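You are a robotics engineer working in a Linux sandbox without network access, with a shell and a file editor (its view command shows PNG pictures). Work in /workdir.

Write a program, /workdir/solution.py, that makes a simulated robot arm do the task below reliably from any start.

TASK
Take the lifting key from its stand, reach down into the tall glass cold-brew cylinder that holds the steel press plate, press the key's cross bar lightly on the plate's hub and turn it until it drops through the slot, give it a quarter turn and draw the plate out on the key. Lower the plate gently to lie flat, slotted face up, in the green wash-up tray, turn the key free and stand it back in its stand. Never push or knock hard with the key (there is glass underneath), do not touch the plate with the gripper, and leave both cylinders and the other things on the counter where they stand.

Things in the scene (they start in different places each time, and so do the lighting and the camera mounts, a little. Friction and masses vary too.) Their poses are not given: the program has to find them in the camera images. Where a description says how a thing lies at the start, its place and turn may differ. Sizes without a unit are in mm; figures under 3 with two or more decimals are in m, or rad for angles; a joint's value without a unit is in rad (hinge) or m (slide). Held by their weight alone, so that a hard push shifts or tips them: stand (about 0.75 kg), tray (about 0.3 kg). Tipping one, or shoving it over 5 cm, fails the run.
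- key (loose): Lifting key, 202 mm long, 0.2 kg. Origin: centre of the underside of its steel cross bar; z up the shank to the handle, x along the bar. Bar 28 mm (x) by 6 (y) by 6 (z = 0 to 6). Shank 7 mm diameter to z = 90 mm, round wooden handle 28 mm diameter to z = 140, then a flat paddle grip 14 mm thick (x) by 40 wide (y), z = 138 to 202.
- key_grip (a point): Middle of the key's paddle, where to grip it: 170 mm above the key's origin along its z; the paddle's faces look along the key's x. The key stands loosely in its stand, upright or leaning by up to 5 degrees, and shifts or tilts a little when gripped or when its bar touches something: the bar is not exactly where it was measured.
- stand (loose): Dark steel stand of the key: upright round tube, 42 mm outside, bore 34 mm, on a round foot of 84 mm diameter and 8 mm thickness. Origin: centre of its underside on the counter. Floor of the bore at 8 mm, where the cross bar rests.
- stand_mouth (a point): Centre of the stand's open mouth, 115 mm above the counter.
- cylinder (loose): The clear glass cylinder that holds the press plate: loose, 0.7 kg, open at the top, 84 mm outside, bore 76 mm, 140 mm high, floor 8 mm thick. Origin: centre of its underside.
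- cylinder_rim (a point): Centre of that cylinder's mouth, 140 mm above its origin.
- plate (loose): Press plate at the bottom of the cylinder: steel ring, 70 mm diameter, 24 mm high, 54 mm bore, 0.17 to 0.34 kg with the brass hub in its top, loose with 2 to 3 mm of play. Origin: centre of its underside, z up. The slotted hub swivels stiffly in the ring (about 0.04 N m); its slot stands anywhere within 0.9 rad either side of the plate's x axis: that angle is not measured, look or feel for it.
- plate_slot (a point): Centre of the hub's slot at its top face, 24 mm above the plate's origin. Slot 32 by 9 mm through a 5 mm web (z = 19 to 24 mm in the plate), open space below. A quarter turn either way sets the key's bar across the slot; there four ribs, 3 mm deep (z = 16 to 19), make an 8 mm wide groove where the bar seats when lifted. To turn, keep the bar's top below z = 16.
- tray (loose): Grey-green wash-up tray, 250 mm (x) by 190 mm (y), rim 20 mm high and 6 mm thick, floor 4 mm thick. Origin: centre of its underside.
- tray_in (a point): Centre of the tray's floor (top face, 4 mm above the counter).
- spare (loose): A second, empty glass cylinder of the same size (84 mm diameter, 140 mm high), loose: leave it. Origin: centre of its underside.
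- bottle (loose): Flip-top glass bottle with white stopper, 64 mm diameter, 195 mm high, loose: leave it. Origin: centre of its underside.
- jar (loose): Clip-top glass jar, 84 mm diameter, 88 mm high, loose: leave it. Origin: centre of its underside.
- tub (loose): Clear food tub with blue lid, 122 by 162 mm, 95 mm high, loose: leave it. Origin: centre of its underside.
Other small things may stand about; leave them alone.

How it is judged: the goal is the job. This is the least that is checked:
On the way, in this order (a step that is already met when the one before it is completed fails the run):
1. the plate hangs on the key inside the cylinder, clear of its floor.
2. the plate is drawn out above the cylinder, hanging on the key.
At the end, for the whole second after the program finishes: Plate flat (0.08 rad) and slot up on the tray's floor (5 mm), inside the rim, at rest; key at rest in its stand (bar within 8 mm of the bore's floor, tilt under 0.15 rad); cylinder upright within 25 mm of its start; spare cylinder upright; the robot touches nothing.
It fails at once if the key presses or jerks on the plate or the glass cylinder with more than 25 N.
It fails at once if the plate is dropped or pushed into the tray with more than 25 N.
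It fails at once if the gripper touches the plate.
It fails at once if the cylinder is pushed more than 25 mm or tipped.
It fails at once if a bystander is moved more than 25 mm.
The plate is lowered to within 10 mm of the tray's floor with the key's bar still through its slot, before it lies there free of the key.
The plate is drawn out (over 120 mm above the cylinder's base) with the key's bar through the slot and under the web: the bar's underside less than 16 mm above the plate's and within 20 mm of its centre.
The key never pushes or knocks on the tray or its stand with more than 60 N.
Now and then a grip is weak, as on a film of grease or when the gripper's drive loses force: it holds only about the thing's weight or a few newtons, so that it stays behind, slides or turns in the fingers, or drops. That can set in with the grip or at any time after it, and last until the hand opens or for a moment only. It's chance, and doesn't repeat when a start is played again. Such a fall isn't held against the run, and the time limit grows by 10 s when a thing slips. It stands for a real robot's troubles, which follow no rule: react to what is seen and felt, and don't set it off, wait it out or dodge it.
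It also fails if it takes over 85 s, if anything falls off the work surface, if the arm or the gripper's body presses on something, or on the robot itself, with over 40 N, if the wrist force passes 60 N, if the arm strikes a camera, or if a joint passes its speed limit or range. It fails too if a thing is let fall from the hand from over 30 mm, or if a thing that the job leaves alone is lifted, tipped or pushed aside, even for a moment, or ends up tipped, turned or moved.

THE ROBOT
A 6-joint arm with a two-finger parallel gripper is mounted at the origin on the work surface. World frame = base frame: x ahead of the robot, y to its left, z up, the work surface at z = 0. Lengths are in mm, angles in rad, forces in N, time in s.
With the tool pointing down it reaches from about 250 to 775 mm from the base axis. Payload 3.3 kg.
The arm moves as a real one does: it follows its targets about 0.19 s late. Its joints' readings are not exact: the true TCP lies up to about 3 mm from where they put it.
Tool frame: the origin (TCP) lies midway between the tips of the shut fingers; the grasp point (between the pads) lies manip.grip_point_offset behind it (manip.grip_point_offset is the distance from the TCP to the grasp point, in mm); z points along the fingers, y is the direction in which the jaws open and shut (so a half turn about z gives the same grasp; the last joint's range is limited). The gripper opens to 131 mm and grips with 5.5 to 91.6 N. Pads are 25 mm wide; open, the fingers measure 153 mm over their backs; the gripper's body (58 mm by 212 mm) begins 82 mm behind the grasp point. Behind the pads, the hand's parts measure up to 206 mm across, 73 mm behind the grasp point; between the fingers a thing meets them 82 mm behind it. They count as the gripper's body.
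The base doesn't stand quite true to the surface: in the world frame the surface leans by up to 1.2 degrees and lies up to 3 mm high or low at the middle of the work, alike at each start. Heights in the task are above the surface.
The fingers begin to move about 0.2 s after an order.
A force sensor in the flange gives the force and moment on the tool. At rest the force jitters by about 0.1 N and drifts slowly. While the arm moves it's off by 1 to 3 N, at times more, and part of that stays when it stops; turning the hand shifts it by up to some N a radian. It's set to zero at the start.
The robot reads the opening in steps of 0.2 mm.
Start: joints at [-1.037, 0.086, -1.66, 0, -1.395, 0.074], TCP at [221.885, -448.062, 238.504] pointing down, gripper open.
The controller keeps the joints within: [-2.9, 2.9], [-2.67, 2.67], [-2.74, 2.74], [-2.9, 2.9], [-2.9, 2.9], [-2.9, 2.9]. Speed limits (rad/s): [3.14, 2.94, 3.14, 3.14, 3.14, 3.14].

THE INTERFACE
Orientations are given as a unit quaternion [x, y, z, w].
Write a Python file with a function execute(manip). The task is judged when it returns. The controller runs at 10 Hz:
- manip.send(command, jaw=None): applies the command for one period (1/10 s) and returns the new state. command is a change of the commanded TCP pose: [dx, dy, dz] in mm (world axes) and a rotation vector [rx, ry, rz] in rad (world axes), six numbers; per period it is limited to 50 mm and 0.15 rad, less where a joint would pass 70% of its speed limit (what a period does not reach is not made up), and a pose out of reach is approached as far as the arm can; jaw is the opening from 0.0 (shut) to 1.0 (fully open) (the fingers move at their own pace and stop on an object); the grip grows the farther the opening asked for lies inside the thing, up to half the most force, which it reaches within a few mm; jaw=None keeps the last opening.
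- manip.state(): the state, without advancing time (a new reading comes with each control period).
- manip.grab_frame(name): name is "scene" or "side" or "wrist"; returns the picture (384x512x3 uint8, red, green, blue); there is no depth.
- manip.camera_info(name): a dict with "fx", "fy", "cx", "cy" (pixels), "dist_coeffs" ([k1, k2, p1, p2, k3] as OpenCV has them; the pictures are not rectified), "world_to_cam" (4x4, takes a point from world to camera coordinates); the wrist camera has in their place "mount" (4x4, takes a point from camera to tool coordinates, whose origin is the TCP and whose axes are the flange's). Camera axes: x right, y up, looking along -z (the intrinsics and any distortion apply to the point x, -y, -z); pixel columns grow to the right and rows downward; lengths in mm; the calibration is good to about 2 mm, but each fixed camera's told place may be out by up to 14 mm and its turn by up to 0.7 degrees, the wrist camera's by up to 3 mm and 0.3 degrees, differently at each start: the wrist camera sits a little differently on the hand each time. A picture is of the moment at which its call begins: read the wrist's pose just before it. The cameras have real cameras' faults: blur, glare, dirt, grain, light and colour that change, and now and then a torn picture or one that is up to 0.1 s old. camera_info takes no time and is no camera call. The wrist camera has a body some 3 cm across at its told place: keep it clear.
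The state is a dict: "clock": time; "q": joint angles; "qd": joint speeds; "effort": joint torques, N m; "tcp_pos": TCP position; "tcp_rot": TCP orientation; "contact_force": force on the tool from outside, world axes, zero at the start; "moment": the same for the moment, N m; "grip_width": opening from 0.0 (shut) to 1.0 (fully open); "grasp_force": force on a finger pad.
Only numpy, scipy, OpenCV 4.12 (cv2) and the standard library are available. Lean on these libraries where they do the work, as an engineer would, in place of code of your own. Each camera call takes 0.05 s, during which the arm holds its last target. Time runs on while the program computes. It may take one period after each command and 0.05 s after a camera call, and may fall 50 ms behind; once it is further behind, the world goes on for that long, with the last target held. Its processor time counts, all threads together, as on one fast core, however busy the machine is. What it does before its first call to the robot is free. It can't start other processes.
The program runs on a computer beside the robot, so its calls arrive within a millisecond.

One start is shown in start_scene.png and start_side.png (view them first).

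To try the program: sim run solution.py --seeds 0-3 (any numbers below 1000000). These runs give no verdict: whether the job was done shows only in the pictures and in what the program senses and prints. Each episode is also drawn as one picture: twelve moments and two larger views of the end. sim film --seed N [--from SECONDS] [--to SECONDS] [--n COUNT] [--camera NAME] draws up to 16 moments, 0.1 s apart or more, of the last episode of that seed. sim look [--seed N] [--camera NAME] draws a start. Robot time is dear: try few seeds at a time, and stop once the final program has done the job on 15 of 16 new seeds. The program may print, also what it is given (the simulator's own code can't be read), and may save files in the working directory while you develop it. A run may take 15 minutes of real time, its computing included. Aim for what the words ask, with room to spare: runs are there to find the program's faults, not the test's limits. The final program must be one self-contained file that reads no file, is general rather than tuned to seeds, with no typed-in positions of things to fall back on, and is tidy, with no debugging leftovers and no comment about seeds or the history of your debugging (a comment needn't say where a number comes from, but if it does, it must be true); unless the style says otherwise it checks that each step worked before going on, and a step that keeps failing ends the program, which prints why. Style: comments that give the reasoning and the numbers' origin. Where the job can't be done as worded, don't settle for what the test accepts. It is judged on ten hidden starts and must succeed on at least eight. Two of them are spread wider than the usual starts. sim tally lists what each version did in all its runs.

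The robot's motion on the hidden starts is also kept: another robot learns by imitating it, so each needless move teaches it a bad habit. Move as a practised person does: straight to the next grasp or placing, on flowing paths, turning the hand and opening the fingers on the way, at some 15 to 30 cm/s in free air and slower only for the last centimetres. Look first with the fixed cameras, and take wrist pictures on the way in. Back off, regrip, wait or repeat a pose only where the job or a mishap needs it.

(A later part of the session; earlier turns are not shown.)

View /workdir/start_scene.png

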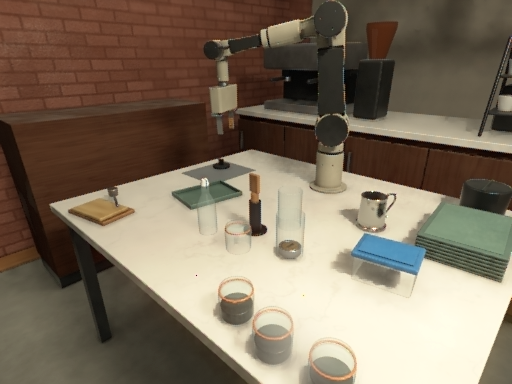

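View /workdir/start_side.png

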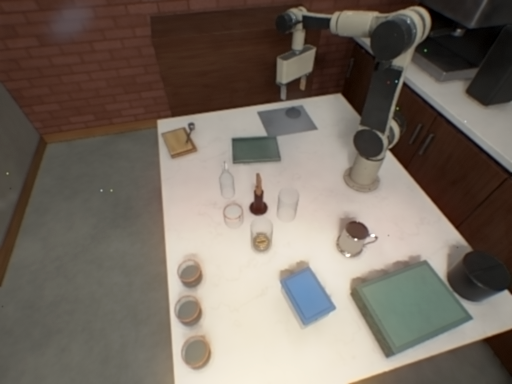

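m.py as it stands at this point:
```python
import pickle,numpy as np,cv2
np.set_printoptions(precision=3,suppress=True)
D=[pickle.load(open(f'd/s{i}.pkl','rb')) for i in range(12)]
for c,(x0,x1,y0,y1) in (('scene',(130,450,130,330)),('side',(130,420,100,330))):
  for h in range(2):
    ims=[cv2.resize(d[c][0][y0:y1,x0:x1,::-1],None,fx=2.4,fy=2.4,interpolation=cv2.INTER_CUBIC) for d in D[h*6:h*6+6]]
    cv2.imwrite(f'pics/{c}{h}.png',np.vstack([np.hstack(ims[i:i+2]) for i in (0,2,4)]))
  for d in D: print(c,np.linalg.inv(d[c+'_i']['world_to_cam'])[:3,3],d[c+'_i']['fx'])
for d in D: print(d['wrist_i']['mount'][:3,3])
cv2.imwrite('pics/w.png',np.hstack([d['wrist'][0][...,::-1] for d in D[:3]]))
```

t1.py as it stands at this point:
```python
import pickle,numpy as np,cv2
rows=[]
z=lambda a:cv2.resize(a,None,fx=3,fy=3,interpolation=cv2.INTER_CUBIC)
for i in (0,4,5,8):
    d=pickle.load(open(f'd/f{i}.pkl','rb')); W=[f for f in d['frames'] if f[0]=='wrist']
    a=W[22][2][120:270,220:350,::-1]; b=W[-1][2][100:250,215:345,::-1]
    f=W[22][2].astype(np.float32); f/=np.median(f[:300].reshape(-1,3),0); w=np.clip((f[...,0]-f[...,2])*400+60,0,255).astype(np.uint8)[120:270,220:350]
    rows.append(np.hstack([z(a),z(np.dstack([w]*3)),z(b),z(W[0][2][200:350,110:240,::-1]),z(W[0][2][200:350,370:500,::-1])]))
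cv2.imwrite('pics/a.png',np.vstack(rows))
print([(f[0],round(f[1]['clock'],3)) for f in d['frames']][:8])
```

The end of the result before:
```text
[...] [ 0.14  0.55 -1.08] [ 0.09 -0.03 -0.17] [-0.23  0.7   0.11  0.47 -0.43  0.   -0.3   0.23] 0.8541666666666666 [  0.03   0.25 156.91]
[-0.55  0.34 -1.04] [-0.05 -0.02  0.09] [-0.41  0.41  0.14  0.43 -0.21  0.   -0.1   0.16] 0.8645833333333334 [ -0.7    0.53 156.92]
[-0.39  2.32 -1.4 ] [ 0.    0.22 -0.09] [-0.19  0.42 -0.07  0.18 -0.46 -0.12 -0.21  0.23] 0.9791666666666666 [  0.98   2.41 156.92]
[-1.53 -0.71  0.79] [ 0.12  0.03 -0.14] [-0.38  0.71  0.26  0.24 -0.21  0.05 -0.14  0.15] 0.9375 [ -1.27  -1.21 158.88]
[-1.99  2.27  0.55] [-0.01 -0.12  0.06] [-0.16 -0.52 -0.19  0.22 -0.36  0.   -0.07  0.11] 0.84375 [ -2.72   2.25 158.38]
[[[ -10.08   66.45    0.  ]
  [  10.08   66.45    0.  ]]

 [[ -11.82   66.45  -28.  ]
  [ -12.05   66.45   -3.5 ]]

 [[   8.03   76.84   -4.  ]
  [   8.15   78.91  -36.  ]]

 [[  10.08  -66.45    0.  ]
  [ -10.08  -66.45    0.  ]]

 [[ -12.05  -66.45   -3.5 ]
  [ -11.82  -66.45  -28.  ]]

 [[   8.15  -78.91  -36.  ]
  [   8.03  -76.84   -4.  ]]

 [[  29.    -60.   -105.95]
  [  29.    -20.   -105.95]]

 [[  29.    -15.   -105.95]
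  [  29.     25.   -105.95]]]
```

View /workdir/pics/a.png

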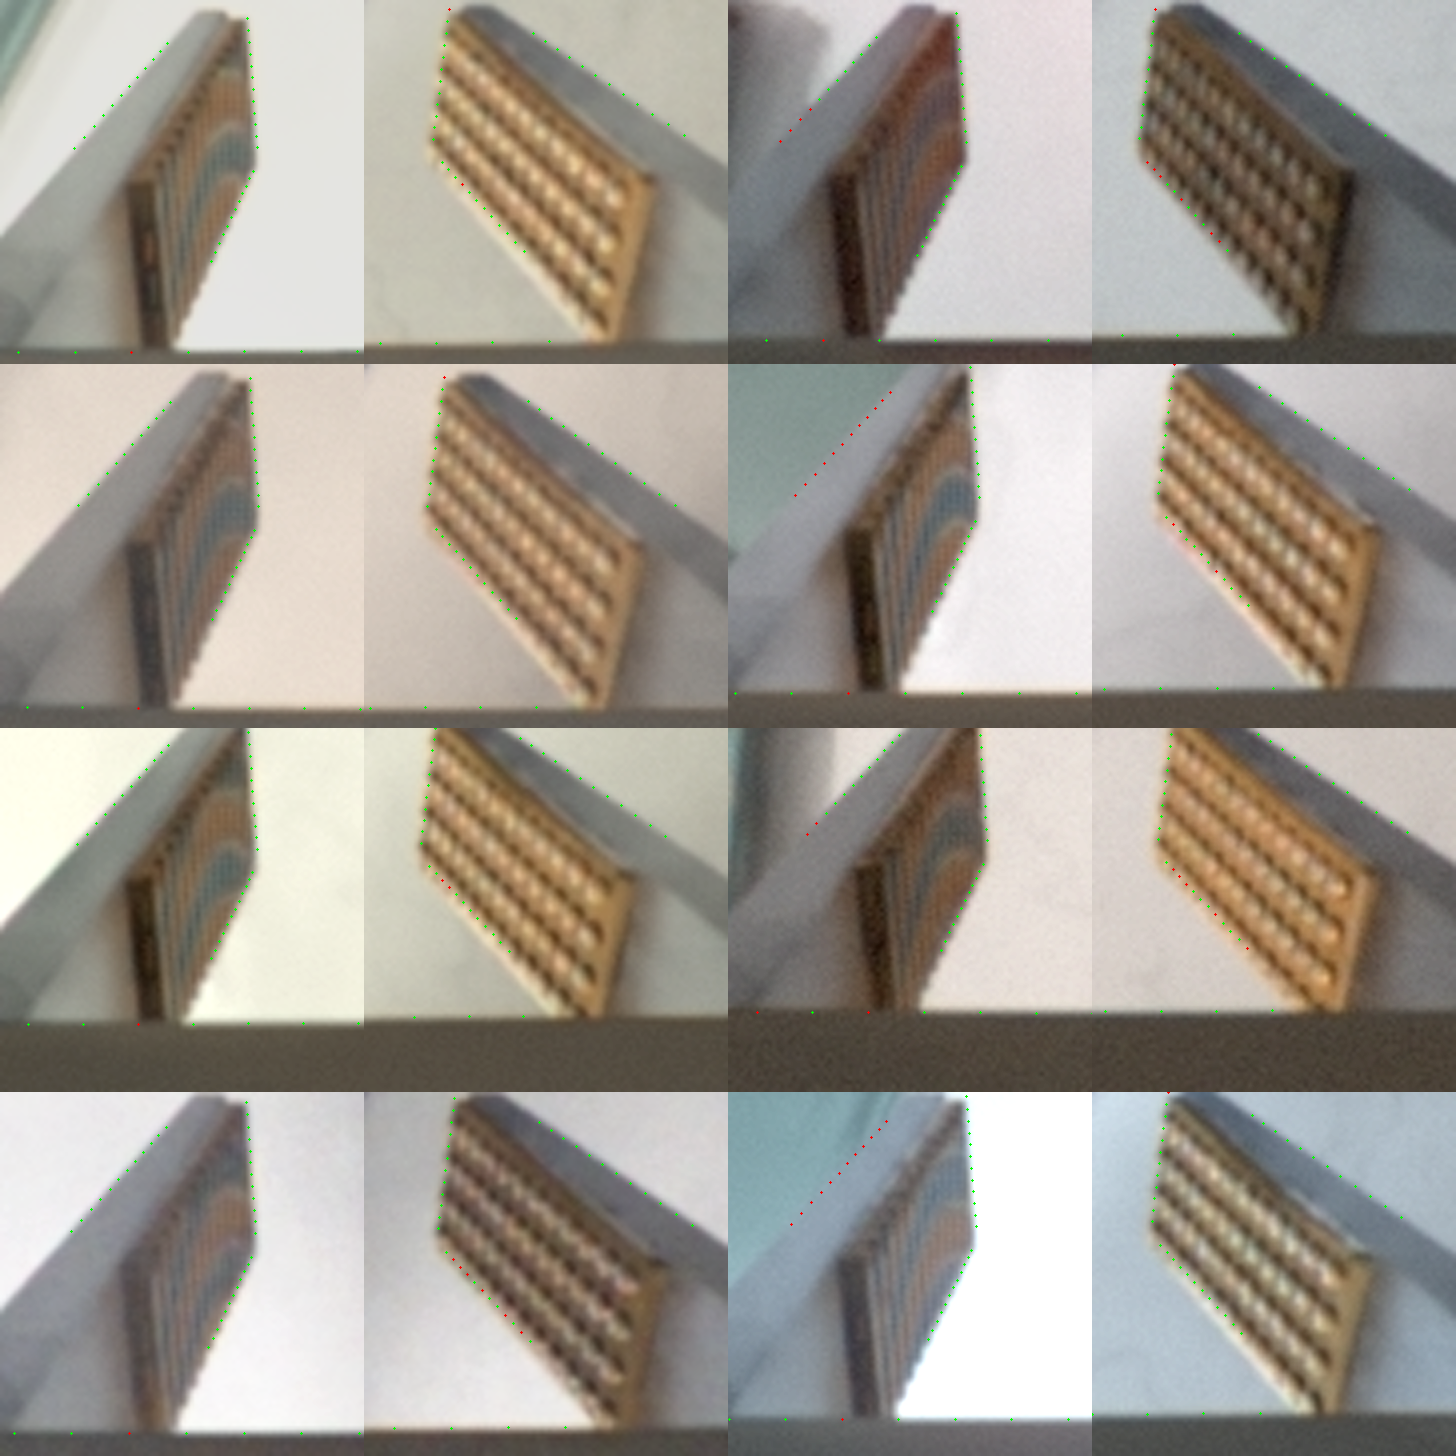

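```bash
cd /workdir; cat > a_vision.py <<'E'
"""Lift the press plate out of the cold-brew cylinder with the key and lay it in the tray.

The fixed cameras give rough places.  The wrist camera refines them on the way in, by fitting
the things' known outlines to its pictures; heights that matter are felt with the force sensor.
Motion is a sum of overlapping smooth strokes, so that corners are rounded and corrections blend in.

Units: mm, rad, N, s.  Poses are 4x4 matrices.  Sizes of things are those of the task description.
"""
from itertools import product

import cv2
import numpy as np
from numpy.linalg import inv, norm
from scipy.optimize import least_squares
from scipy.spatial.transform import Rotation

cv2.setNumThreads(1)  # the time of all threads is counted, so more of them gain nothing


class Failure(Exception):
    """A step cannot be done; the message says why."""


# ---------------------------------------------------------------- geometry

def pose(place=(0, 0, 0), rotvec=(0, 0, 0)):
    T = np.eye(4)
    T[:3, :3] = cv2.Rodrigues(np.array(rotvec, float))[0]
    T[:3, 3] = place
    return T


def standing(x, y, z, yaw=0.0):
    return pose((x, y, z), (0, 0, yaw))


def apply(T, points):
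    return np.asarray(points) @ T[:3, :3].T + T[:3, 3]


def heading(T):
    return np.arctan2(T[1, 0], T[0, 0])


def nearest(angle, to):
    """Bar, slot and grasp are alike after a half turn: the version of `angle` closest to `to`."""
    return to + (angle - to + np.pi / 2) % np.pi - np.pi / 2


def drum(radius, *heights, corners=40):
    a = np.arange(corners) * 2 * np.pi / corners
    return np.vstack([np.c_[radius * np.cos(a), radius * np.sin(a), np.full(corners, z)] for z in heights])


def block(xs, ys, zs, rounding=0):
    if not rounding:
        return np.array(list(product(xs, ys, zs)), float)
    core = block(*[(low + rounding, high - rounding) for low, high in (xs, ys, zs)])
    ways = np.array([w for w in product((-1, 0, 1), repeat=3) if any(w)])
    return (core[:, None] + rounding * ways / norm(ways, axis=1)[:, None]).reshape(-1, 3)


# Convex parts, as corner points in their thing's frame.
BAR = block((-14, 14), (-3, 3), (0, 6))
SHANK = drum(3.5, 6, 90, corners=12)
HANDLE = drum(14, 90, 140)
HANDLE_TOP = drum(14, 107, 140)  # what shows above the stand: mouth at 115, bar resting at 8
PADDLE = block((-7, 7), (-20, 20), (138, 202), rounding=3)  # rounding as seen in close pictures
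FOOT = drum(42, 0, 8)
TUBE = drum(21, 8, 115)
HUB = drum(27, 0)  # the hub's frame lies in its top face, x along the slot
SLOT = block((-16, 16), (-4.5, 4.5), (0,))
GRIP_HEIGHT = 170.0  # key_grip above the bar's underside
BORE_FLOOR = 8.0  # of the stand and of the cylinder alike
MOUTH = 115.0
RIM = 140.0
PLATE_HEIGHT = 24.0
TRAY_FLOOR = 4.0

# Edges of the fully open hand in the tool frame, the hand lying to the right of each as the wrist
# camera sees it: pad tips, pad backs, finger fronts, body.  Fitted to pictures from twelve mountings.
HAND_EDGES = np.array([
    [(-10.1, 66.45, 0), (10.1, 66.45, 0)], [(10.1, -66.45, 0), (-10.1, -66.45, 0)],
    [(-11.8, 66.45, -28), (-12.05, 66.45, -3.5)], [(-12.05, -66.45, -3.5), (-11.8, -66.45, -28)],
    [(8.0, 76.85, -4), (8.15, 78.9, -36)], [(8.15, -78.9, -36), (8.0, -76.85, -4)],
    [(29, -60, -105.95), (29, -20, -105.95)], [(29, -15, -105.95), (29, 25, -105.95)]])
FULL_OPENING = 131.0
BODY_ROW = 300  # below about this row the wrist camera sees only the gripper's body


# ---------------------------------------------------------------- pictures

def sample(image, uv):
    return cv2.remap(image, uv.astype(np.float32), None, cv2.INTER_LINEAR, borderMode=cv2.BORDER_REPLICATE)


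def inside(polygon, uv, margin):
    side = np.roll(polygon, -1, 0) - polygon
    out = side[:, ::-1] * (1, -1) / (norm(side, axis=1)[:, None] + 1e-9)
    return (uv @ out.T - (polygon * out).sum(1)).max(1) < margin


class View:
    """A picture and the camera that took it.  Colours are relative to the white counter's,
    which takes out the brightness and tint of the light."""

    def __init__(self, image, info, camera, white):
        self.T = np.diag([1.0, -1, -1, 1]) @ inv(camera)  # world to OpenCV's camera axes
        self.eye = camera[:3, 3]
        self.K = np.array([[info["fx"], 0, info["cx"]], [0, info["fy"], info["cy"]], [0, 0, 1]])
        self.dist = np.asarray(info["dist_coeffs"], float)
        self.r, self.g, self.b = cv2.split(cv2.GaussianBlur(image.astype(np.float32), (0, 0), 0.7) / white)
        self.light = (self.r + self.g + self.b) / 3
        self.dark = 1 - self.light
        self.warm = (self.r - self.b) / (self.light + 0.5)  # wood and brass, about 0.3; counter and steel 0
        self.hidden = []  # polygons where the fingers are

    def project(self, points, T=np.eye(4)):
        """Written out, as cv2.projectPoints is too slow for the fits; the lenses distort radially only."""
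        q = apply(self.T @ T, points)
        n = q[..., :2] / q[..., 2:]
        r2 = np.minimum((n * n).sum(-1, keepdims=True), 2)
        return n * (1 + r2 * (self.dist[0] + r2 * self.dist[1])) * self.K[[0, 1], [0, 1]] + self.K[:2, 2]

    def on_plane(self, uv, z):
        n = cv2.undistortPoints(np.array([[uv]], float), self.K, self.dist)[0, 0]
        ray = self.T[:3, :3].T @ np.r_[n, 1]
        return self.eye + ray * (z - self.eye[2]) / ray[2]

    def shows(self, point, margin):
        u, v = self.project(point)
        return margin < u < 512 - margin and margin < v < BODY_ROW - margin

    def hull(self, part, T=np.eye(4)):
        uv = self.project(part, T).astype(np.float32)
        order = cv2.convexHull(uv, returnPoints=False)[:, 0]
        return part[order], uv[order]

    def outline(self, part, T, behind=(), hidden=None):
        """Points of a part, 2 pixels apart on its silhouette, and their outward normals in the picture.
        Points covered by the thing's parts `behind` or by the polygons `hidden` are left out."""
        corners, uv = self.hull(part, T)
        side = np.roll(uv, -1, 0) - uv
        length = norm(side, axis=1) + 1e-9
        along = np.r_[0, np.cumsum(length)]
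        s = np.arange(1, min(along[-1], 2000), 2.0)
        i = np.searchsorted(along, s) - 1
        share = ((s - along[i]) / length[i])[:, None]
        points = corners[i] + share * (np.roll(corners, -1, 0)[i] - corners[i])
        at = uv[i] + share * side[i]
        seen = (at > 5).all(1) & (at < (506, BODY_ROW)).all(1)
        for polygon in [self.hull(p, T)[1] for p in behind] + (self.hidden if hidden is None else hidden):
            seen &= ~inside(polygon, at, 1.5)
        return points[seen], (side[i, ::-1] * (1, -1) / length[i, None])[seen]

    def match(self, image, layers, T, reach):
        """Paint (part, value) layers at pose T and slide them up to `reach` pixels over the image.
        Returns the best correlation and its shift in pixels."""
        polygons = [(self.hull(part, T)[1], value) for part, value in layers]
        x, y, w, h = cv2.boundingRect(np.vstack([p for p, _ in polygons]))
        x, y, w, h = x - 6, y - 6, w + 12, h + 12
        painted = np.zeros((h, w), np.uint8)
        for polygon, value in polygons:
            cv2.fillConvexPoly(painted, np.int32((polygon - (x, y)) * 16), int(255 * value), cv2.LINE_AA, 4)
        window = cv2.getRectSubPix(image, (w + 2 * reach, h + 2 * reach), (x + (w - 1) / 2, y + (h - 1) / 2))
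        _, score, _, at = cv2.minMaxLoc(cv2.matchTemplate(window, np.float32(painted), cv2.TM_CCOEFF_NORMED))
        return score, np.array(at) - reach


def find_edges(image, uv, normals, reach):
    """The steepest fall of the image along each normal, nearer ones preferred: its offset and its height."""
    t = np.arange(-reach - 1, reach + 1.1, 0.5)
    profile = sample(image, uv[:, None] + t[:, None] * normals[:, None])
    fall, t = profile[:, :-4] - profile[:, 4:], t[2:-2]
    row = np.arange(len(uv))[:, None]
    j = (fall * (1 - 0.4 * (t / reach) ** 2)).argmax(1)
    for _ in range(2):  # climb to the true peak, which the preference has shifted
        j = np.clip(j, 1, len(t) - 2)
        j += fall[row, j[:, None] + (-1, 0, 1)].argmax(1) - 1
    found = (j > 0) & (j < len(t) - 1)
    j = np.clip(j, 1, len(t) - 2)
    a, b, c = fall[row, j[:, None] + (-1, 0, 1)].T
    return t[j] + np.clip(0.25 * (a - c) / np.minimum(a - 2 * b + c, -1e-6), -0.5, 0.5), b * found


def fit(view, contours, place, guess, spread, reaches=(5, 2.5)):
    """Fit parameters x so that a thing's contours at the pose place(x) lie on the picture's edges.

    contours(T) lists (points, normals, image, contrast): each image falls by at least that contrast
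    on leaving the part.  `spread` is how far x may stray from `guess` at the cost of one pixel's error.
    Returns x and, for each contour, the share of its points that found their edge."""
    guess, spread = np.array(guess, float), np.array(spread, float)
    x = guess.copy()
    for reach in reaches:
        T, found, parts = place(x), [], contours(place(x))
        for i, (points, normals, image, contrast) in enumerate(parts):
            if len(points):
                uv = view.project(points, T)
                offset, fall = find_edges(image, uv, normals, reach)
                weight = np.clip(fall / contrast - 0.5, 0, 1)
                found.append((points, normals, uv + offset[:, None] * normals, weight, np.full(len(uv), i)))
        if not found:
            return guess, np.zeros(len(parts))
        points, normals, edges, weight, owner = map(np.concatenate, zip(*found))

        def gaps(x):
            return ((view.project(points, place(x)) - edges) * normals).sum(1)

        for scale in (reach / 2, reach / 4):  # Cauchy weights on the edges only, not on the guess
            k = np.sqrt(weight / (1 + (gaps(x) / scale) ** 2))
            x = least_squares(lambda x: np.r_[k * gaps(x), (x - guess) / spread], x, method="lm",
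                              x_scale=spread, ftol=1e-2, max_nfev=3 * len(x) + 3).x
    good = (abs(gaps(x)) < 1.2) & (weight > 0.2)
    view.dbg = getattr(view, "dbg", []) + [(view.project(points, place(x)), good)]  # DBG
    return x, np.bincount(owner, good, len(parts)) / np.maximum(np.bincount(owner, None, len(parts)), 8)


# ---------------------------------------------------------------- the fixed cameras

CELL = 5.0
GRID = np.dstack(np.meshgrid(np.arange(100, 900, CELL), np.arange(-700, 700, CELL), indexing="ij"))
IN_REACH = (norm(GRID, axis=2) > 250) & (norm(GRID, axis=2) < 775)


def fixed_view(manip, name):
    info, image = manip.camera_info(name), manip.grab_frame(name)
    # The counter's colour at each pixel: a closing 70 pixels wide removes the darker things on it.
    small = cv2.resize(image.astype(np.float32), None, fx=0.25, fy=0.25, interpolation=cv2.INTER_AREA)
    white = cv2.blur(cv2.morphologyEx(small, cv2.MORPH_CLOSE, np.ones((17, 17))), (5, 5))
    return View(image, info, inv(info["world_to_cam"]), cv2.resize(white, image.shape[1::-1]) + 1)


def from_above(view, image, z, shift=(0, 0)):
    """The image, clipped to 0..1, as a map of the plane at height z."""
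    plane = np.dstack([GRID + shift, np.full(GRID.shape[:2], z)])
    return np.clip(sample(image, view.project(plane)), 0, 1)


def ring_mean(chart, inner, outer):
    n = int(outer / CELL)
    distance = np.hypot(*np.mgrid[-n:n + 1, -n:n + 1]) * CELL
    kernel = np.float32((distance >= inner) & (distance <= outer))
    return cv2.filter2D(chart, -1, kernel / kernel.sum())


def peak(chart):
    return GRID[np.unravel_index(chart.argmax(), chart.shape)]


def widen(chart, by):
    return cv2.dilate(chart, np.ones((2 * int(by / CELL) + 1,) * 2))


def rough_stand(views):
    """A dark disc on a light ground, with a dark column and then wood above it.  Each camera may be
    some 30 mm out, so each one's own find is returned, near the place where both agree."""
    charts = []
    for view in views:
        dark, wood = (0.75 - view.light) / 0.35, view.warm / 0.2
        ground = from_above(view, dark, 6)
        foot = np.maximum(ring_mean(ground, 0, 38) - ring_mean(ground, 52, 70), 0)
        tube = ring_mean(from_above(view, dark, 45) + from_above(view, dark, 90), 0, 12) / 2
        grip = ring_mean(from_above(view, wood, 135) + from_above(view, wood, 180), 0, 8) / 2
        charts.append(foot * tube * (0.2 + grip) * IN_REACH)
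    agreed = sum(widen(chart, 20) for chart in charts)
    if agreed.max() < 0.4:  # a clear view from both cameras gives 1.3 to 2
        raise Failure("the key in its stand was not found")
    near = norm(GRID - peak(agreed), axis=2) < 60
    return [peak(chart * near) for chart in charts]


def rough_plates(views, shifts, stand):
    """The likeliest places of the plate, best first: a dim disc with a warm middle.  It is only some
    20 pixels wide and may be behind the key, so the wrist camera has the last word."""
    charts = []
    for view, shift in zip(views, shifts):
        key = np.zeros_like(view.light)
        cv2.fillConvexPoly(key, np.int32(view.hull(drum(22, 0, 210), standing(*(stand + shift), 0))[1]), 1)
        dim = from_above(view, (0.97 - view.light) / 0.25 * (1 - key), 24, shift)
        brass = from_above(view, (view.warm - 2 * np.maximum(view.g - view.r, 0)) / 0.15 * (1 - key), 32, shift)
        disc = np.maximum(ring_mean(dim, 0, 33) - ring_mean(dim, 55, 75), 0)
        charts.append(widen(disc * np.maximum(ring_mean(brass, 0, 22) - ring_mean(brass, 36, 55), 0), 10))
    chart = cv2.blur(charts[0] + charts[1] + 2 * np.sqrt(charts[0] * charts[1]), (3, 3))
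    chart *= IN_REACH & (norm(GRID - stand, axis=2) > 84)  # foot and cylinder cannot overlap
    places = []
    for _ in range(4):
        places.append(peak(chart))
        chart *= norm(GRID - places[-1], axis=2) > 100
    return places


def rough_tray(views, shifts):
    """The middle of a green rectangle of the tray's size with no green around it."""
    green = sum(from_above(view, np.minimum((view.g - view.r) / (view.light + 0.15) / 0.15,
                                            (view.g - view.b + 0.08) / 0.05), 10, shift)
                for view, shift in zip(views, shifts)) / len(views)
    chart = np.zeros_like(green)
    for angle in range(0, 180, 10):
        inner, outer = np.zeros((2, 81, 81), np.float32)
        for kernel, size in ((inner, (250, 190)), (outer, (310, 250))):
            corners = cv2.boxPoints(((40, 40), np.divide(size, CELL), angle))
            cv2.fillConvexPoly(kernel, np.int32(corners.round()), 1)
        outer -= inner
        chart = np.maximum(chart, cv2.filter2D(green, -1, inner / inner.sum() - outer / outer.sum()))
    chart *= widen(np.float32(IN_REACH), 50)
    if chart.max() < 0.35:  # 1 for a perfect match
        raise Failure("the tray was not found")
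    return peak(chart)


# ---------------------------------------------------------------- the wrist camera

def wrist_view(image, info, camera):
    # The counter fills most of the picture, and is lighter than nearly everything on it.
    white = np.percentile(image[:BODY_ROW:6, ::6].reshape(-1, 3), 65, axis=0).astype(np.float32) + 1
    return View(image, info, camera, white)


def calibrate_mount(image, info):
    """The camera's true seat on the hand, from where it sees the open hand's edges."""
    told = np.asarray(info["mount"])
    view, eye = wrist_view(image, info, told), pose(told[:3, 3])
    points = np.linspace(HAND_EDGES[:, 0], HAND_EDGES[:, 1], 12, axis=1)
    side = np.diff(view.project(HAND_EDGES), axis=1)
    normals = np.repeat((side[..., ::-1] * (1, -1) / norm(side, axis=2, keepdims=True))[:, 0], 12, axis=0)
    contour = (points.reshape(-1, 3), normals, view.r - 2 * view.b, 0.1)  # high on the dark or orange hand

    def place(x):
        return eye @ pose(x[:3], x[3:]) @ inv(eye)

    x, (share,) = fit(view, lambda T: [contour], place, np.zeros(6), [3] * 3 + [0.005] * 3, (9, 5, 3, 2))
    return inv(place(x)) @ told if share > 0.6 else told


def see_stand(view, guess, reach):
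    """Centre of the stand's underside, searched within `reach` pixels of the guess; None if not seen."""
    if not view.shows(guess, 35):
        return None
    key = drum(17, MOUTH, 205)  # about where the key may cover it
    score, shift = view.match(np.clip(view.dark, 0.2, 0.7), [(FOOT, 1), (TUBE, 1), (key, 0.5)], pose(guess), reach)
    start = view.on_plane(view.project(guess) + shift, guess[2])
    x, (share,) = fit(view, lambda T: [(*view.outline(FOOT, T, [TUBE, key]), view.dark, 0.1)],
                      pose, start, (10, 10, 3))
    return x if score > 0.6 and share > 0.7 and view.shows(x, 35) else None


def see_key(view, foot, known=None):
    """The key standing with its bar near `foot`: (x, y of key_grip, z of the bar, yaw, lean in x, y)."""
    def contours(T):
        return [(*view.outline(PADDLE, T, [HANDLE_TOP]), view.warm, 0.04),
                (*view.outline(HANDLE_TOP, T, [PADDLE]), view.warm, 0.04)]

    grip = foot + (0, 0, GRIP_HEIGHT)
    if not view.shows(grip, 40):
        return None
    tries = [(*view.match(view.warm, [(PADDLE, 1), (HANDLE_TOP, 1)], standing(*foot, yaw), 20), yaw)
             for yaw in np.arange(0, np.pi, np.pi / 12)]
    score, shift, yaw = max(tries, key=lambda t: t[0])
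    start = view.on_plane(view.project(grip) + shift, grip[2])
    x, shares = fit(view, contours, key_pose, [*start[:2], foot[2], yaw, *(start - grip)[:2] / GRIP_HEIGHT],
                    (10, 10, 1, 0.5, 0.02, 0.02))
    return x if score > 0.6 and shares[0] > 0.6 else None


def key_pose(x):
    return pose((x[0], x[1], x[2] + GRIP_HEIGHT), (-x[5], x[4], 0)) @ standing(0, 0, -GRIP_HEIGHT, x[3])


def see_hub(view, height, near=None, covered=()):
    """The hub's top face as (x, y, z, the slot's yaw); anywhere in the picture unless `near` is given."""
    brass = np.minimum(view.r, view.g) - view.b - np.maximum(view.g - view.r, 0)
    hidden = view.hidden + list(covered)
    if near is None:
        chart = brass.copy()
        chart[BODY_ROW:] = 0
        for polygon in hidden:
            cv2.fillConvexPoly(chart, np.int32(polygon), 0)
        at = cv2.minMaxLoc(cv2.blur(chart, (31, 31)) - cv2.blur(chart, (71, 71)))[3]
        place = view.on_plane(at, height)
        tries = [(*view.match(brass, [(HUB, 1), (SLOT, 0)], standing(*place, yaw), 10), yaw)
                 for yaw in np.arange(0, np.pi, np.pi / 12)]
        score, shift, yaw = max(tries, key=lambda t: t[0])
        if score < 0.7:
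            return None
        near = [*view.on_plane(view.project(place) + shift, height), yaw]
    x, shares = fit(view, lambda T: [(*view.outline(HUB, T, hidden=hidden), brass, 0.05),
                                     (*view.outline(SLOT, T, hidden=hidden), view.dark, 0.06)],
                    lambda x: standing(*x), near, (10, 10, 3, 0.5))
    return x if min(shares) > 0.6 else None
E
cat > t3.py <<'E'
from a_vision import *
import pickle,time
np.set_printoptions(precision=2,suppress=True,linewidth=160)
class M:
    def __init__(s,d): s.d=d
    def camera_info(s,n): return s.d[n+'_i']
    def grab_frame(s,n): return s.d[n][1]
def tcp(st):
    T=pose(st['tcp_pos']); T[:3,:3]=Rotation.from_quat(st['tcp_rot']).as_matrix(); return T
for i in range(12):
    d=pickle.load(open(f'd/s{i}.pkl','rb')); t=time.time()
    V=[fixed_view(M(d),c) for c in('scene','side')]; f=rough_stand(V); st=np.mean(f,0); sh=[a-st for a in f]
    mt=calibrate_mount(d['wrist'][1],d['wrist_i'])
    print(i,st,sh[0],*rough_plates(V,sh,st)[:3],'tray',rough_tray(V,sh),(mt-d['wrist_i']['mount'])[:3,3],'%.2f'%(time.time()-t))
    if i not in (0,2,4,5,8,10): continue
    r=pickle.load(open(f'd/f{i}.pkl','rb'))
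    for k,(n,s,im) in enumerate(r['frames'][2:]):
        if k<8 or (k%2 and k<20): continue
        t=time.time();v=wrist_view(im,d['wrist_i'],tcp(s)@mt)
        S=see_stand(v,np.r_[st,0],30); K=see_key(v,S+(0,0,8)) if S is not None else None; H=see_hub(v,32)
        print('   ',k,s['tcp_pos'].round(),'%.2f'%norm(s['qd']),S,K,H,'%.3f'%(time.time()-t))
E
python3 t3.py
```

```text
0 [597.5 130. ] [ -7.5 -10. ] [480. 110.] [245. 205.] [125. 455.] tray [ 460. -280.] [ 1.13 -1.71  1.36] 0.28
    8 [ 396. -179.  268.] 0.68 None None [500.47 116.76  24.75   1.57] 0.026
    10 [469. -67. 280.] 0.68 None None [498.13 117.04  25.06   1.58] 0.029
    12 [533.  33. 291.] 0.63 None None [496.18 115.76  25.71   1.58] 0.032
    14 [579. 102. 299.] 0.41 [608.91 129.13  -2.7 ] [607.56 130.84   5.07   2.28  -0.01   0.01] [495.86 115.99  28.27   1.54] 0.055
    16 [597. 127. 301.] 0.01 [607.73 128.76  -4.27] [606.74 130.51   3.71   2.2   -0.02   0.  ] None 0.055
    18 [598. 127. 294.] 0.75 [607.62 128.58  -4.14] [606.74 131.3    4.05   2.23  -0.03  -0.01] None 0.056
    20 [598. 127. 258.] 0.93 [607.32 127.87  -3.52] [606.19 130.85   4.45   2.34  -0.02  -0.  ] None 0.057
    21 [598. 127. 244.] 0.51 [607.11 127.46  -3.29] [606.15 130.35   4.52   2.31  -0.01  -0.01] None 0.055
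    22 [598. 127. 236.] 0.01 [607.12 127.28  -3.24] [605.96 130.31   4.41   2.31  -0.    -0.01] [495.53 115.94  30.63   1.59] 0.066
    23 [597. 127. 327.] 0.20 [607.42 127.74  -2.95] [606.48 131.5    5.04   2.3    0.01  -0.01] [496.61 116.1   31.7    1.6 ] 0.064
    24 [585. 124. 331.] 0.64 [607.13 127.48  -3.99] [606.17 131.26   4.01   2.28   0.01  -0.01] [495.64 115.55  28.59   1.62] 0.064
    25 [563. 121. 332.] 0.92 [607.21 127.27  -3.17] [606.03 131.32   4.72   2.28   0.01  -0.01] [495.21 115.2   27.45   1.59] 0.065
    26 [536. 117. 332.] 0.97 [607.01 126.93  -2.84] [605.87 130.9    5.01   2.25   0.01  -0.01] [495.41 115.07  27.62   1.58] 0.060
    27 [510. 113. 332.] 0.80 [607.44 126.67  -3.15] [605.55 130.11   4.69   2.26   0.01  -0.01] [494.96 114.61  25.77   1.59] 0.071
    28 [491. 110. 332.] 0.42 [608.12 127.12  -3.94] [605.35 129.43   3.71   2.27  -0.    -0.01] [495.44 114.6   26.41   1.58] 0.068
    29 [485. 110. 330.] 0.01 [608.56 127.77  -3.07] [605.56 129.94   4.84   2.28  -0.    -0.01] [495.64 114.58  27.46   1.58] 0.062
    30 [485. 110. 329.] 0.27 [608.53 127.51  -2.96] [605.55 129.55   4.84   2.28   0.    -0.01] [495.59 114.61  26.24   1.59] 0.057
    31 [485. 110. 315.] 0.78 [608.63 126.77  -3.7 ] [605.79 129.06   3.96   2.28  -0.    -0.02] [495.69 114.7   25.99   1.59] 0.054
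    32 [485. 110. 290.] 1.05 [608.81 126.47  -3.75] [605.81 128.92   3.83   2.27  -0.01  -0.02] [495.64 114.75  25.95   1.59] 0.055
    33 [485. 110. 261.] 0.96 [608.78 126.73  -4.51] [606.18 128.32   3.53   2.31  -0.02  -0.  ] [495.4  114.92  25.04   1.57] 0.052
    34 [485. 110. 238.] 0.53 [608.87 127.23  -4.86] [606.45 128.69   2.9    2.31   0.     0.02] [495.3  115.03  24.21   1.57] 0.060
    35 [485. 110. 226.] 0.01 [608.88 127.8   -4.64] [606.5  129.34   3.16   2.3    0.01   0.03] [495.47 115.17  25.06   1.58] 0.068
1 [575.  217.5] [10.   2.5] [430. 360.] [ 205. -700.] [100. 240.] tray [ 470. -175.] [0.91 0.85 0.67] 0.24
2 [440. -65.] [0. 5.] [525. 120.] [ 150. -695.] [605. 365.] tray [ 550. -240.] [ 1.92 -1.52  0.06] 0.25
    8 [ 324. -269.  268.] 0.46 [426.03 -93.74  -0.67] None None 0.079
    10 [ 364. -193.  277.] 0.43 [425.57 -93.    -0.2 ] None [516.25 102.17  33.21   0.48] 0.093
    12 [ 402. -127.  290.] 0.34 [424.35 -91.75  -0.97] None [516.01 100.25  40.47   0.45] 0.072
    14 [430. -82. 298.] 0.20 [423.76 -91.91  -2.08] [422.54 -89.91   5.53   2.71  -0.02   0.01] [516.29 102.43  36.64   0.4 ] 0.083
    16 [440. -65. 300.] 0.00 [423.39 -92.06  -2.04] [422.5  -89.93   5.66   2.7   -0.02   0.  ] [516.48 102.33  36.51   0.4 ] 0.069
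    18 [440. -65. 294.] 0.75 [423.27 -92.18  -1.76] [422.4  -90.29   5.9    2.65  -0.03   0.  ] [515.12 103.    34.89   0.44] 0.083
    20 [440. -65. 258.] 0.93 [423.15 -92.6   -0.84] [422.12 -89.96   7.07   2.69  -0.02  -0.01] [513.27 103.88  32.68   0.44] 0.085
    21 [440. -65. 244.] 0.51 [423.03 -92.69  -0.93] [421.93 -90.23   6.94   2.71  -0.02  -0.01] [513.93 103.06  34.26   0.44] 0.092
    22 [440. -65. 236.] 0.01 [422.99 -92.83  -1.19] [421.91 -90.63   6.71   2.73  -0.02  -0.01] None 0.077
    23 [441. -64. 328.] 0.23 [423.86 -92.73  -0.12] [423.27 -89.55   7.9    2.72  -0.01  -0.01] [515.58 103.37  35.1    0.43] 0.084
    24 [449. -45. 332.] 0.66 [423.72 -92.1   -0.18] [422.95 -89.38   7.8    2.72  -0.01  -0.  ] [516.07 104.07  37.13   0.44] 0.085
    25 [465.  -9. 332.] 0.92 [423.45 -92.17   0.16] [422.76 -89.27   8.11   2.7   -0.01  -0.  ] None 0.061
    26 [486.  37. 332.] 0.97 [422.8  -91.93  -0.12] None [515.   106.09  34.4    0.45] 0.031
    27 [505.  80. 332.] 0.79 None None None 0.024
    28 [519. 112. 332.] 0.42 None None [515.44 106.65  31.88   0.43] 0.036
    29 [525. 125. 331.] 0.01 None None [514.97 106.3   31.95   0.42] 0.036
    30 [525. 125. 330.] 0.25 None None [514.73 106.31  31.36   0.41] 0.034
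    31 [525. 125. 317.] 0.78 None None [514.93 106.24  31.2    0.43] 0.031
    32 [526. 125. 291.] 1.05 None None [515.01 106.39  31.93   0.41] 0.027
    33 [525. 125. 261.] 0.96 [420.35 -91.7   -3.16] None [515.2  106.04  35.35   0.4 ] 0.031
    34 [525. 125. 237.] 0.53 None None [514.87 106.19  31.52   0.42] 0.032
    35 [525. 125. 226.] 0.01 None None [515.17 105.79  33.82   0.42] 0.033
3 [542.5  47.5] [2.5 2.5] [540. 265.] [715. 270.] [ 130. -630.] tray [ 420. -305.] [-0.25 -1.13  1.63] 0.20
4 [657.5  85. ] [ -7.5 -10. ] [490.  60.] [700. 260.] [285. 340.] tray [ 515. -435.] [-0.49 -1.29 -1.63] 0.27
    8 [ 423. -199.  268.] 0.66 None None [504.82  76.71  24.26   2.07] 0.039
    10 [508. -95. 281.] 0.70 [670.01  92.25  -2.64] None [502.86  74.67  26.65   2.05] 0.035
    12 [584.  -3. 292.] 0.69 [668.78  91.2   -1.62] None None 0.049
    14 [636.  62. 299.] 0.47 [667.86  91.08  -2.79] [668.01  93.89   5.08   0.43  -0.02  -0.01] None 0.044
    16 [657.  85. 301.] 0.01 [666.94  90.61  -3.56] [666.9   93.17   4.18   0.41  -0.02   0.02] None 0.043
    18 [658.  85. 293.] 0.75 [666.91  90.29  -3.67] [666.86  93.96   3.98   0.41  -0.02  -0.  ] [501.38  75.07  29.9    2.06] 0.052
    20 [658.  85. 258.] 0.93 [667.11  89.14  -3.83] None None 0.052
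    21 [658.  85. 244.] 0.51 [667.28  88.69  -4.47] [666.29  93.07   3.61   0.39  -0.01  -0.01] None 0.051
    22 [658.  85. 236.] 0.01 [667.42  88.57  -3.82] [666.38  93.03   4.27   0.38  -0.01  -0.01] [503.32  73.57  32.23   2.06] 0.049
    23 [657.  85. 328.] 0.19 [667.65  88.44  -3.62] [666.87  93.19   4.29   0.38  -0.01   0.  ] None 0.041
    24 [639.  81. 329.] 0.80 [667.21  88.18  -4.41] None None 0.038
    25 [606.  76. 330.] 1.09 [666.46  87.87  -3.2 ] [665.77  93.03   5.02   0.32  -0.01   0.01] None 0.040
    26 [566.  70. 330.] 1.12 [666.28  87.73  -5.52] None None 0.051
    27 [528.  65. 331.] 0.91 [666.69  87.71  -5.2 ] None [501.51  72.52  27.57   2.09] 0.043
    28 [499.  61. 331.] 0.47 None None [501.13  72.4   27.34   2.1 ] 0.033
    29 [490.  60. 330.] 0.01 None None [501.41  72.55  27.06   2.06] 0.031
    30 [490.  60. 329.] 0.27 None None [501.41  72.61  27.03   2.05] 0.030
    31 [490.  60. 315.] 0.78 None None [501.32  72.8   26.47   2.08] 0.032
    32 [490.  60. 290.] 1.05 None None [501.21  73.38  25.85   2.07] 0.029
    33 [490.  60. 261.] 0.96 [668.59  88.57  -3.97] None [501.17  74.1   24.88   2.06] 0.044
    34 [490.  60. 238.] 0.53 [669.05  90.23  -5.13] None [501.69  74.29  26.07   2.06] 0.047
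    35 [490.  60. 226.] 0.01 [669.49  91.72  -5.98] None [501.84  74.3   26.69   2.06] 0.046
5 [457.5 220. ] [ -2.5 -10. ] [430.  75.] [190. 260.] [245. 345.] tray [ 455. -210.] [-1.76 -1.78 -0.47] 0.27
    8 [ 333. -137.  268.] 0.85 None None [427.2   96.78  26.98   0.02] 0.038
    10 [376.  -6. 280.] 0.76 [459.04 228.12  -8.91] None [424.74  97.33  26.51  -0.  ] 0.054
    12 [416. 109. 291.] 0.62 [457.66 225.03  -5.22] None None 0.077
    14 [446. 190. 298.] 0.41 [456.57 223.93  -3.16] [458.5  225.23   4.9    2.63  -0.02  -0.  ] None 0.070
    16 [457. 220. 301.] 0.00 [456.01 223.5   -4.08] [457.9  225.29   4.22   2.65  -0.02   0.01] None 0.070
    18 [458. 220. 294.] 0.75 [456.02 223.2   -4.7 ] [457.68 224.65   3.44   2.54  -0.02  -0.  ] None 0.070
    20 [458. 220. 258.] 0.93 [456.34 222.26  -4.2 ] [456.73 224.95   3.96   2.7   -0.03  -0.02] [421.3   94.29  28.81  -0.08] 0.084
    21 [458. 220. 244.] 0.51 [456.55 221.92  -3.27] [456.83 224.61   4.69   2.66  -0.02  -0.  ] [421.69  93.59  28.25  -0.05] 0.090
    22 [458. 220. 236.] 0.01 [456.83 221.81  -3.6 ] [456.83 224.53   4.58   2.64  -0.02  -0.01] [422.11  93.09  27.66  -0.05] 0.087
    23 [457. 219. 328.] 0.21 [456.97 221.83  -3.59] [456.95 225.34   4.56   2.61   0.01   0.  ] [422.79  94.16  28.86  -0.05] 0.081
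    24 [454. 207. 332.] 0.63 [456.93 221.41  -4.05] [456.45 224.98   3.95   2.78  -0.01   0.01] [422.86  94.68  28.93  -0.06] 0.087
    25 [446. 180. 332.] 0.89 [456.9  221.19  -4.14] [458.33 223.15   3.91   2.55   0.01   0.01] [422.92  94.39  28.33  -0.06] 0.085
    26 [436. 148. 332.] 0.93 [457.47 221.49  -4.61] [458.24 222.86   3.49   2.62  -0.03   0.02] [422.53  94.48  28.04  -0.  ] 0.083
    27 [426. 117. 332.] 0.76 [457.75 221.69  -2.69] [458.97 220.51   5.25   2.63  -0.03   0.  ] [422.34  94.19  27.3    0.01] 0.088
    28 [419.  95. 332.] 0.39 [458.13 222.96  -5.02] [458.57 221.45   3.05   2.69  -0.03   0.01] [422.6   94.63  26.64  -0.06] 0.090
    29 [415.  85. 330.] 0.00 [458.04 224.25  -5.72] [458.21 222.74   2.3    2.73  -0.02   0.02] [423.01  95.18  27.69  -0.06] 0.084
    30 [414.  85. 329.] 0.26 [458.   224.14  -6.03] [458.28 222.71   2.02   2.72  -0.02   0.02] None 0.063
    31 [414.  84. 315.] 0.78 [458.49 223.42  -3.5 ] [459.43 222.04   4.61   2.81  -0.02   0.01] [422.85  95.35  26.21  -0.05] 0.072
    32 [414.  84. 289.] 1.05 [458.75 224.24  -4.95] [458.99 223.36   3.11   2.8   -0.     0.03] [422.89  95.77  25.63  -0.07] 0.082
    33 [414.  84. 261.] 0.97 [458.45 225.1   -4.82] [458.4  224.12   2.98   2.79  -0.01   0.03] [422.88  96.23  24.94  -0.07] 0.082
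    34 [413.  84. 237.] 0.53 [458.62 225.89  -6.5 ] [458.04 225.99   1.25   2.75  -0.02   0.04] [422.84  96.56  24.53  -0.06] 0.090
    35 [415.  85. 226.] 0.01 [458.59 226.79  -7.69] None [423.02  96.59  25.38  -0.06] 0.054
6 [495. 365.] [ 5. -5.] [620.  70.] [725. 270.] [170. 275.] tray [ 585. -340.] [-0.15 -1.78  2.41] 0.23
7 [505.  177.5] [-10.    2.5] [575.  60.] [165. 295.] [240. 215.] tray [ 425. -285.] [-0.11 -0.57  1.06] 0.24
8 [530.  287.5] [10.   7.5] [445. 160.] [265. 200.] [145. 450.] tray [ 400. -320.] [ 0.66 -0.3   0.96] 0.23
    8 [ 364. -105.  266.] 0.89 None None [445.74 166.85  35.83   1.77] 0.027
    10 [424.  38. 280.] 0.83 None None [445.01 171.08  32.48   1.75] 0.034
    12 [477. 165. 291.] 0.76 None None None 0.021
    14 [514. 255. 299.] 0.50 [525.66 290.72  -3.18] [526.86 294.     4.95   2.56  -0.01   0.  ] None 0.039
    16 [530. 287. 301.] 0.01 [524.85 289.63  -5.15] None None 0.041
    18 [530. 287. 294.] 0.75 [524.85 289.57  -4.95] [526.1  293.71   3.26   2.43  -0.01  -0.02] None 0.044
    20 [530. 287. 258.] 0.93 [525.14 288.53  -5.75] [524.89 293.14   2.41   2.6   -0.02  -0.01] None 0.046
    21 [530. 287. 244.] 0.51 [525.36 288.16  -6.22] [524.86 292.38   1.72   2.57  -0.01  -0.  ] None 0.046
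    22 [530. 287. 236.] 0.01 [525.51 288.05  -5.95] [525.   292.52   2.08   2.57  -0.01  -0.01] None 0.050
    23 [530. 287. 327.] 0.21 [525.93 288.67  -5.09] [525.06 293.69   2.95   2.63   0.     0.  ] None 0.045
    24 [521. 275. 331.] 0.67 [525.68 288.22  -4.29] [525.49 293.34   3.73   2.56   0.     0.02] None 0.043
    25 [506. 249. 332.] 0.95 [525.83 288.    -4.08] [525.39 292.96   3.8    2.55   0.01   0.01] None 0.046
    26 [488. 219. 332.] 0.99 [526.14 288.07  -5.2 ] [525.23 291.7    3.13   2.53  -0.     0.02] None 0.042
    27 [471. 190. 332.] 0.80 [526.47 288.37  -4.98] [525.94 290.21   2.88   2.51  -0.01   0.02] None 0.060
    28 [458. 169. 332.] 0.41 [526.75 288.97  -4.42] [526.26 290.81   3.41   2.56  -0.01   0.02] None 0.064
    29 [455. 160. 330.] 0.01 [526.73 289.98  -4.13] [525.93 291.61   3.72   2.6   -0.     0.03] None 0.064
    30 [455. 160. 329.] 0.27 [526.87 290.02  -4.27] [526.02 291.43   3.59   2.59   0.     0.03] None 0.063
    31 [455. 160. 315.] 0.78 [527.68 288.73  -2.85] [526.96 290.9    4.99   2.58  -0.01   0.02] [444.55 172.7   33.65   1.78] 0.067
    32 [455. 160. 290.] 1.05 [527.43 289.68  -3.36] [526.92 291.5    4.47   2.6   -0.02   0.03] [444.33 172.86  31.39   1.75] 0.050
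    33 [455. 160. 261.] 0.96 None None [444.67 172.75  33.13   1.76] 0.034
    34 [455. 160. 238.] 0.53 None None [444.02 172.91  30.07   1.76] 0.041
    35 [455. 160. 226.] 0.01 [526.59 290.77  -4.12] [526.56 291.91   3.98   2.65  -0.01   0.04] [444.28 172.46  31.47   1.77] 0.082
9 [435.  45.] [ 0. -5.] [530. -35.] [ 145. -700.] [680.  45.] tray [ 575. -290.] [ 0.32 -2.22  1.43] 0.25
10 [507.5 190. ] [2.5 0. ] [500.  20.] [ 205. -700.] [100. 470.] tray [ 385. -150.] [ 1.47  0.72 -0.79] 0.23
    8 [ 355. -149.  266.] 0.77 None None [500.55   9.66  26.6    0.29] 0.027
    10 [409. -24. 280.] 0.72 None None [499.15   8.67  26.19   0.34] 0.037
    12 [458.  86. 291.] 0.62 [507.56 172.66  -0.69] [507.16 174.59   7.23   0.29  -0.01   0.02] [497.19   6.51  26.3    0.35] 0.072
    14 [494. 164. 298.] 0.41 [506.35 172.98  -2.36] [505.85 177.8    5.3    0.18  -0.02   0.  ] None 0.068
    16 [507. 192. 301.] 0.00 [505.51 172.48  -3.04] [505.28 177.44   4.56   0.13  -0.02   0.01] None 0.071
    18 [508. 192. 294.] 0.75 [505.44 172.11  -2.89] [505.38 177.38   4.93   0.05  -0.02   0.01] None 0.063
    20 [508. 192. 258.] 0.93 [505.34 171.17  -3.77] [504.89 176.37   4.18   0.11  -0.01   0.  ] None 0.065
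    21 [508. 192. 244.] 0.51 [505.4  170.9   -4.44] [504.72 175.52   3.58   0.11  -0.01  -0.  ] None 0.071
    22 [508. 192. 236.] 0.01 [505.49 170.79  -4.64] [504.72 175.36   3.4    0.12  -0.01  -0.01] None 0.070
    23 [508. 192. 328.] 0.21 [505.79 171.11  -3.41] [505.57 176.18   4.78   0.04   0.    -0.01] None 0.063
    24 [507. 175. 332.] 0.62 [505.95 170.64  -3.6 ] [505.53 177.08   4.46   0.13  -0.01   0.01] None 0.065
    25 [504. 141. 332.] 0.87 [506.16 170.54  -1.93] [506.29 175.23   6.26   0.15  -0.02  -0.01] None 0.061
    26 [500. 100. 332.] 0.91 [507.28 170.19  -2.2 ] [507.5  173.95   5.68   0.21  -0.02  -0.  ] None 0.066
    27 [497.  60. 332.] 0.75 [508.08 170.82  -3.84] [507.46 173.82   4.03   0.27  -0.02   0.01] [496.91   5.33  26.39   0.26] 0.079
    28 [495.  32. 332.] 0.39 [508.27 171.94  -3.23] [507.37 173.92   4.74   0.27  -0.01   0.03] [496.9    5.6   25.67   0.27] 0.083
    29 [495.  20. 331.] 0.01 [508.   172.76  -3.7 ] [507.17 174.78   4.36   0.27  -0.01   0.04] [497.14   6.06  25.97   0.3 ] 0.077
    30 [495.  20. 329.] 0.27 [507.99 172.91  -3.44] [507.19 174.53   4.54   0.27  -0.01   0.03] [497.22   6.08  26.16   0.29] 0.085
    31 [495.  20. 315.] 0.78 [508.71 171.96  -2.66] [507.48 174.25   5.34   0.29  -0.01   0.03] [497.15   6.27  25.47   0.3 ] 0.081
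    32 [495.  20. 290.] 1.04 None None [497.18   6.71  25.28   0.3 ] 0.048
    33 [495.  20. 262.] 0.96 None None [497.13   7.09  24.97   0.31] 0.051
    34 [495.  20. 238.] 0.53 None None [497.3    7.27  25.61   0.3 ] 0.044
    35 [495.  20. 226.] 0.01 None None [497.28   7.31  25.01   0.3 ] 0.047
11 [462.5 347.5] [-7.5 -7.5] [550. 190.] [710. 260.] [530. 410.] tray [ 345. -380.] [ 2.07 -2.1  -0.55] 0.26
```

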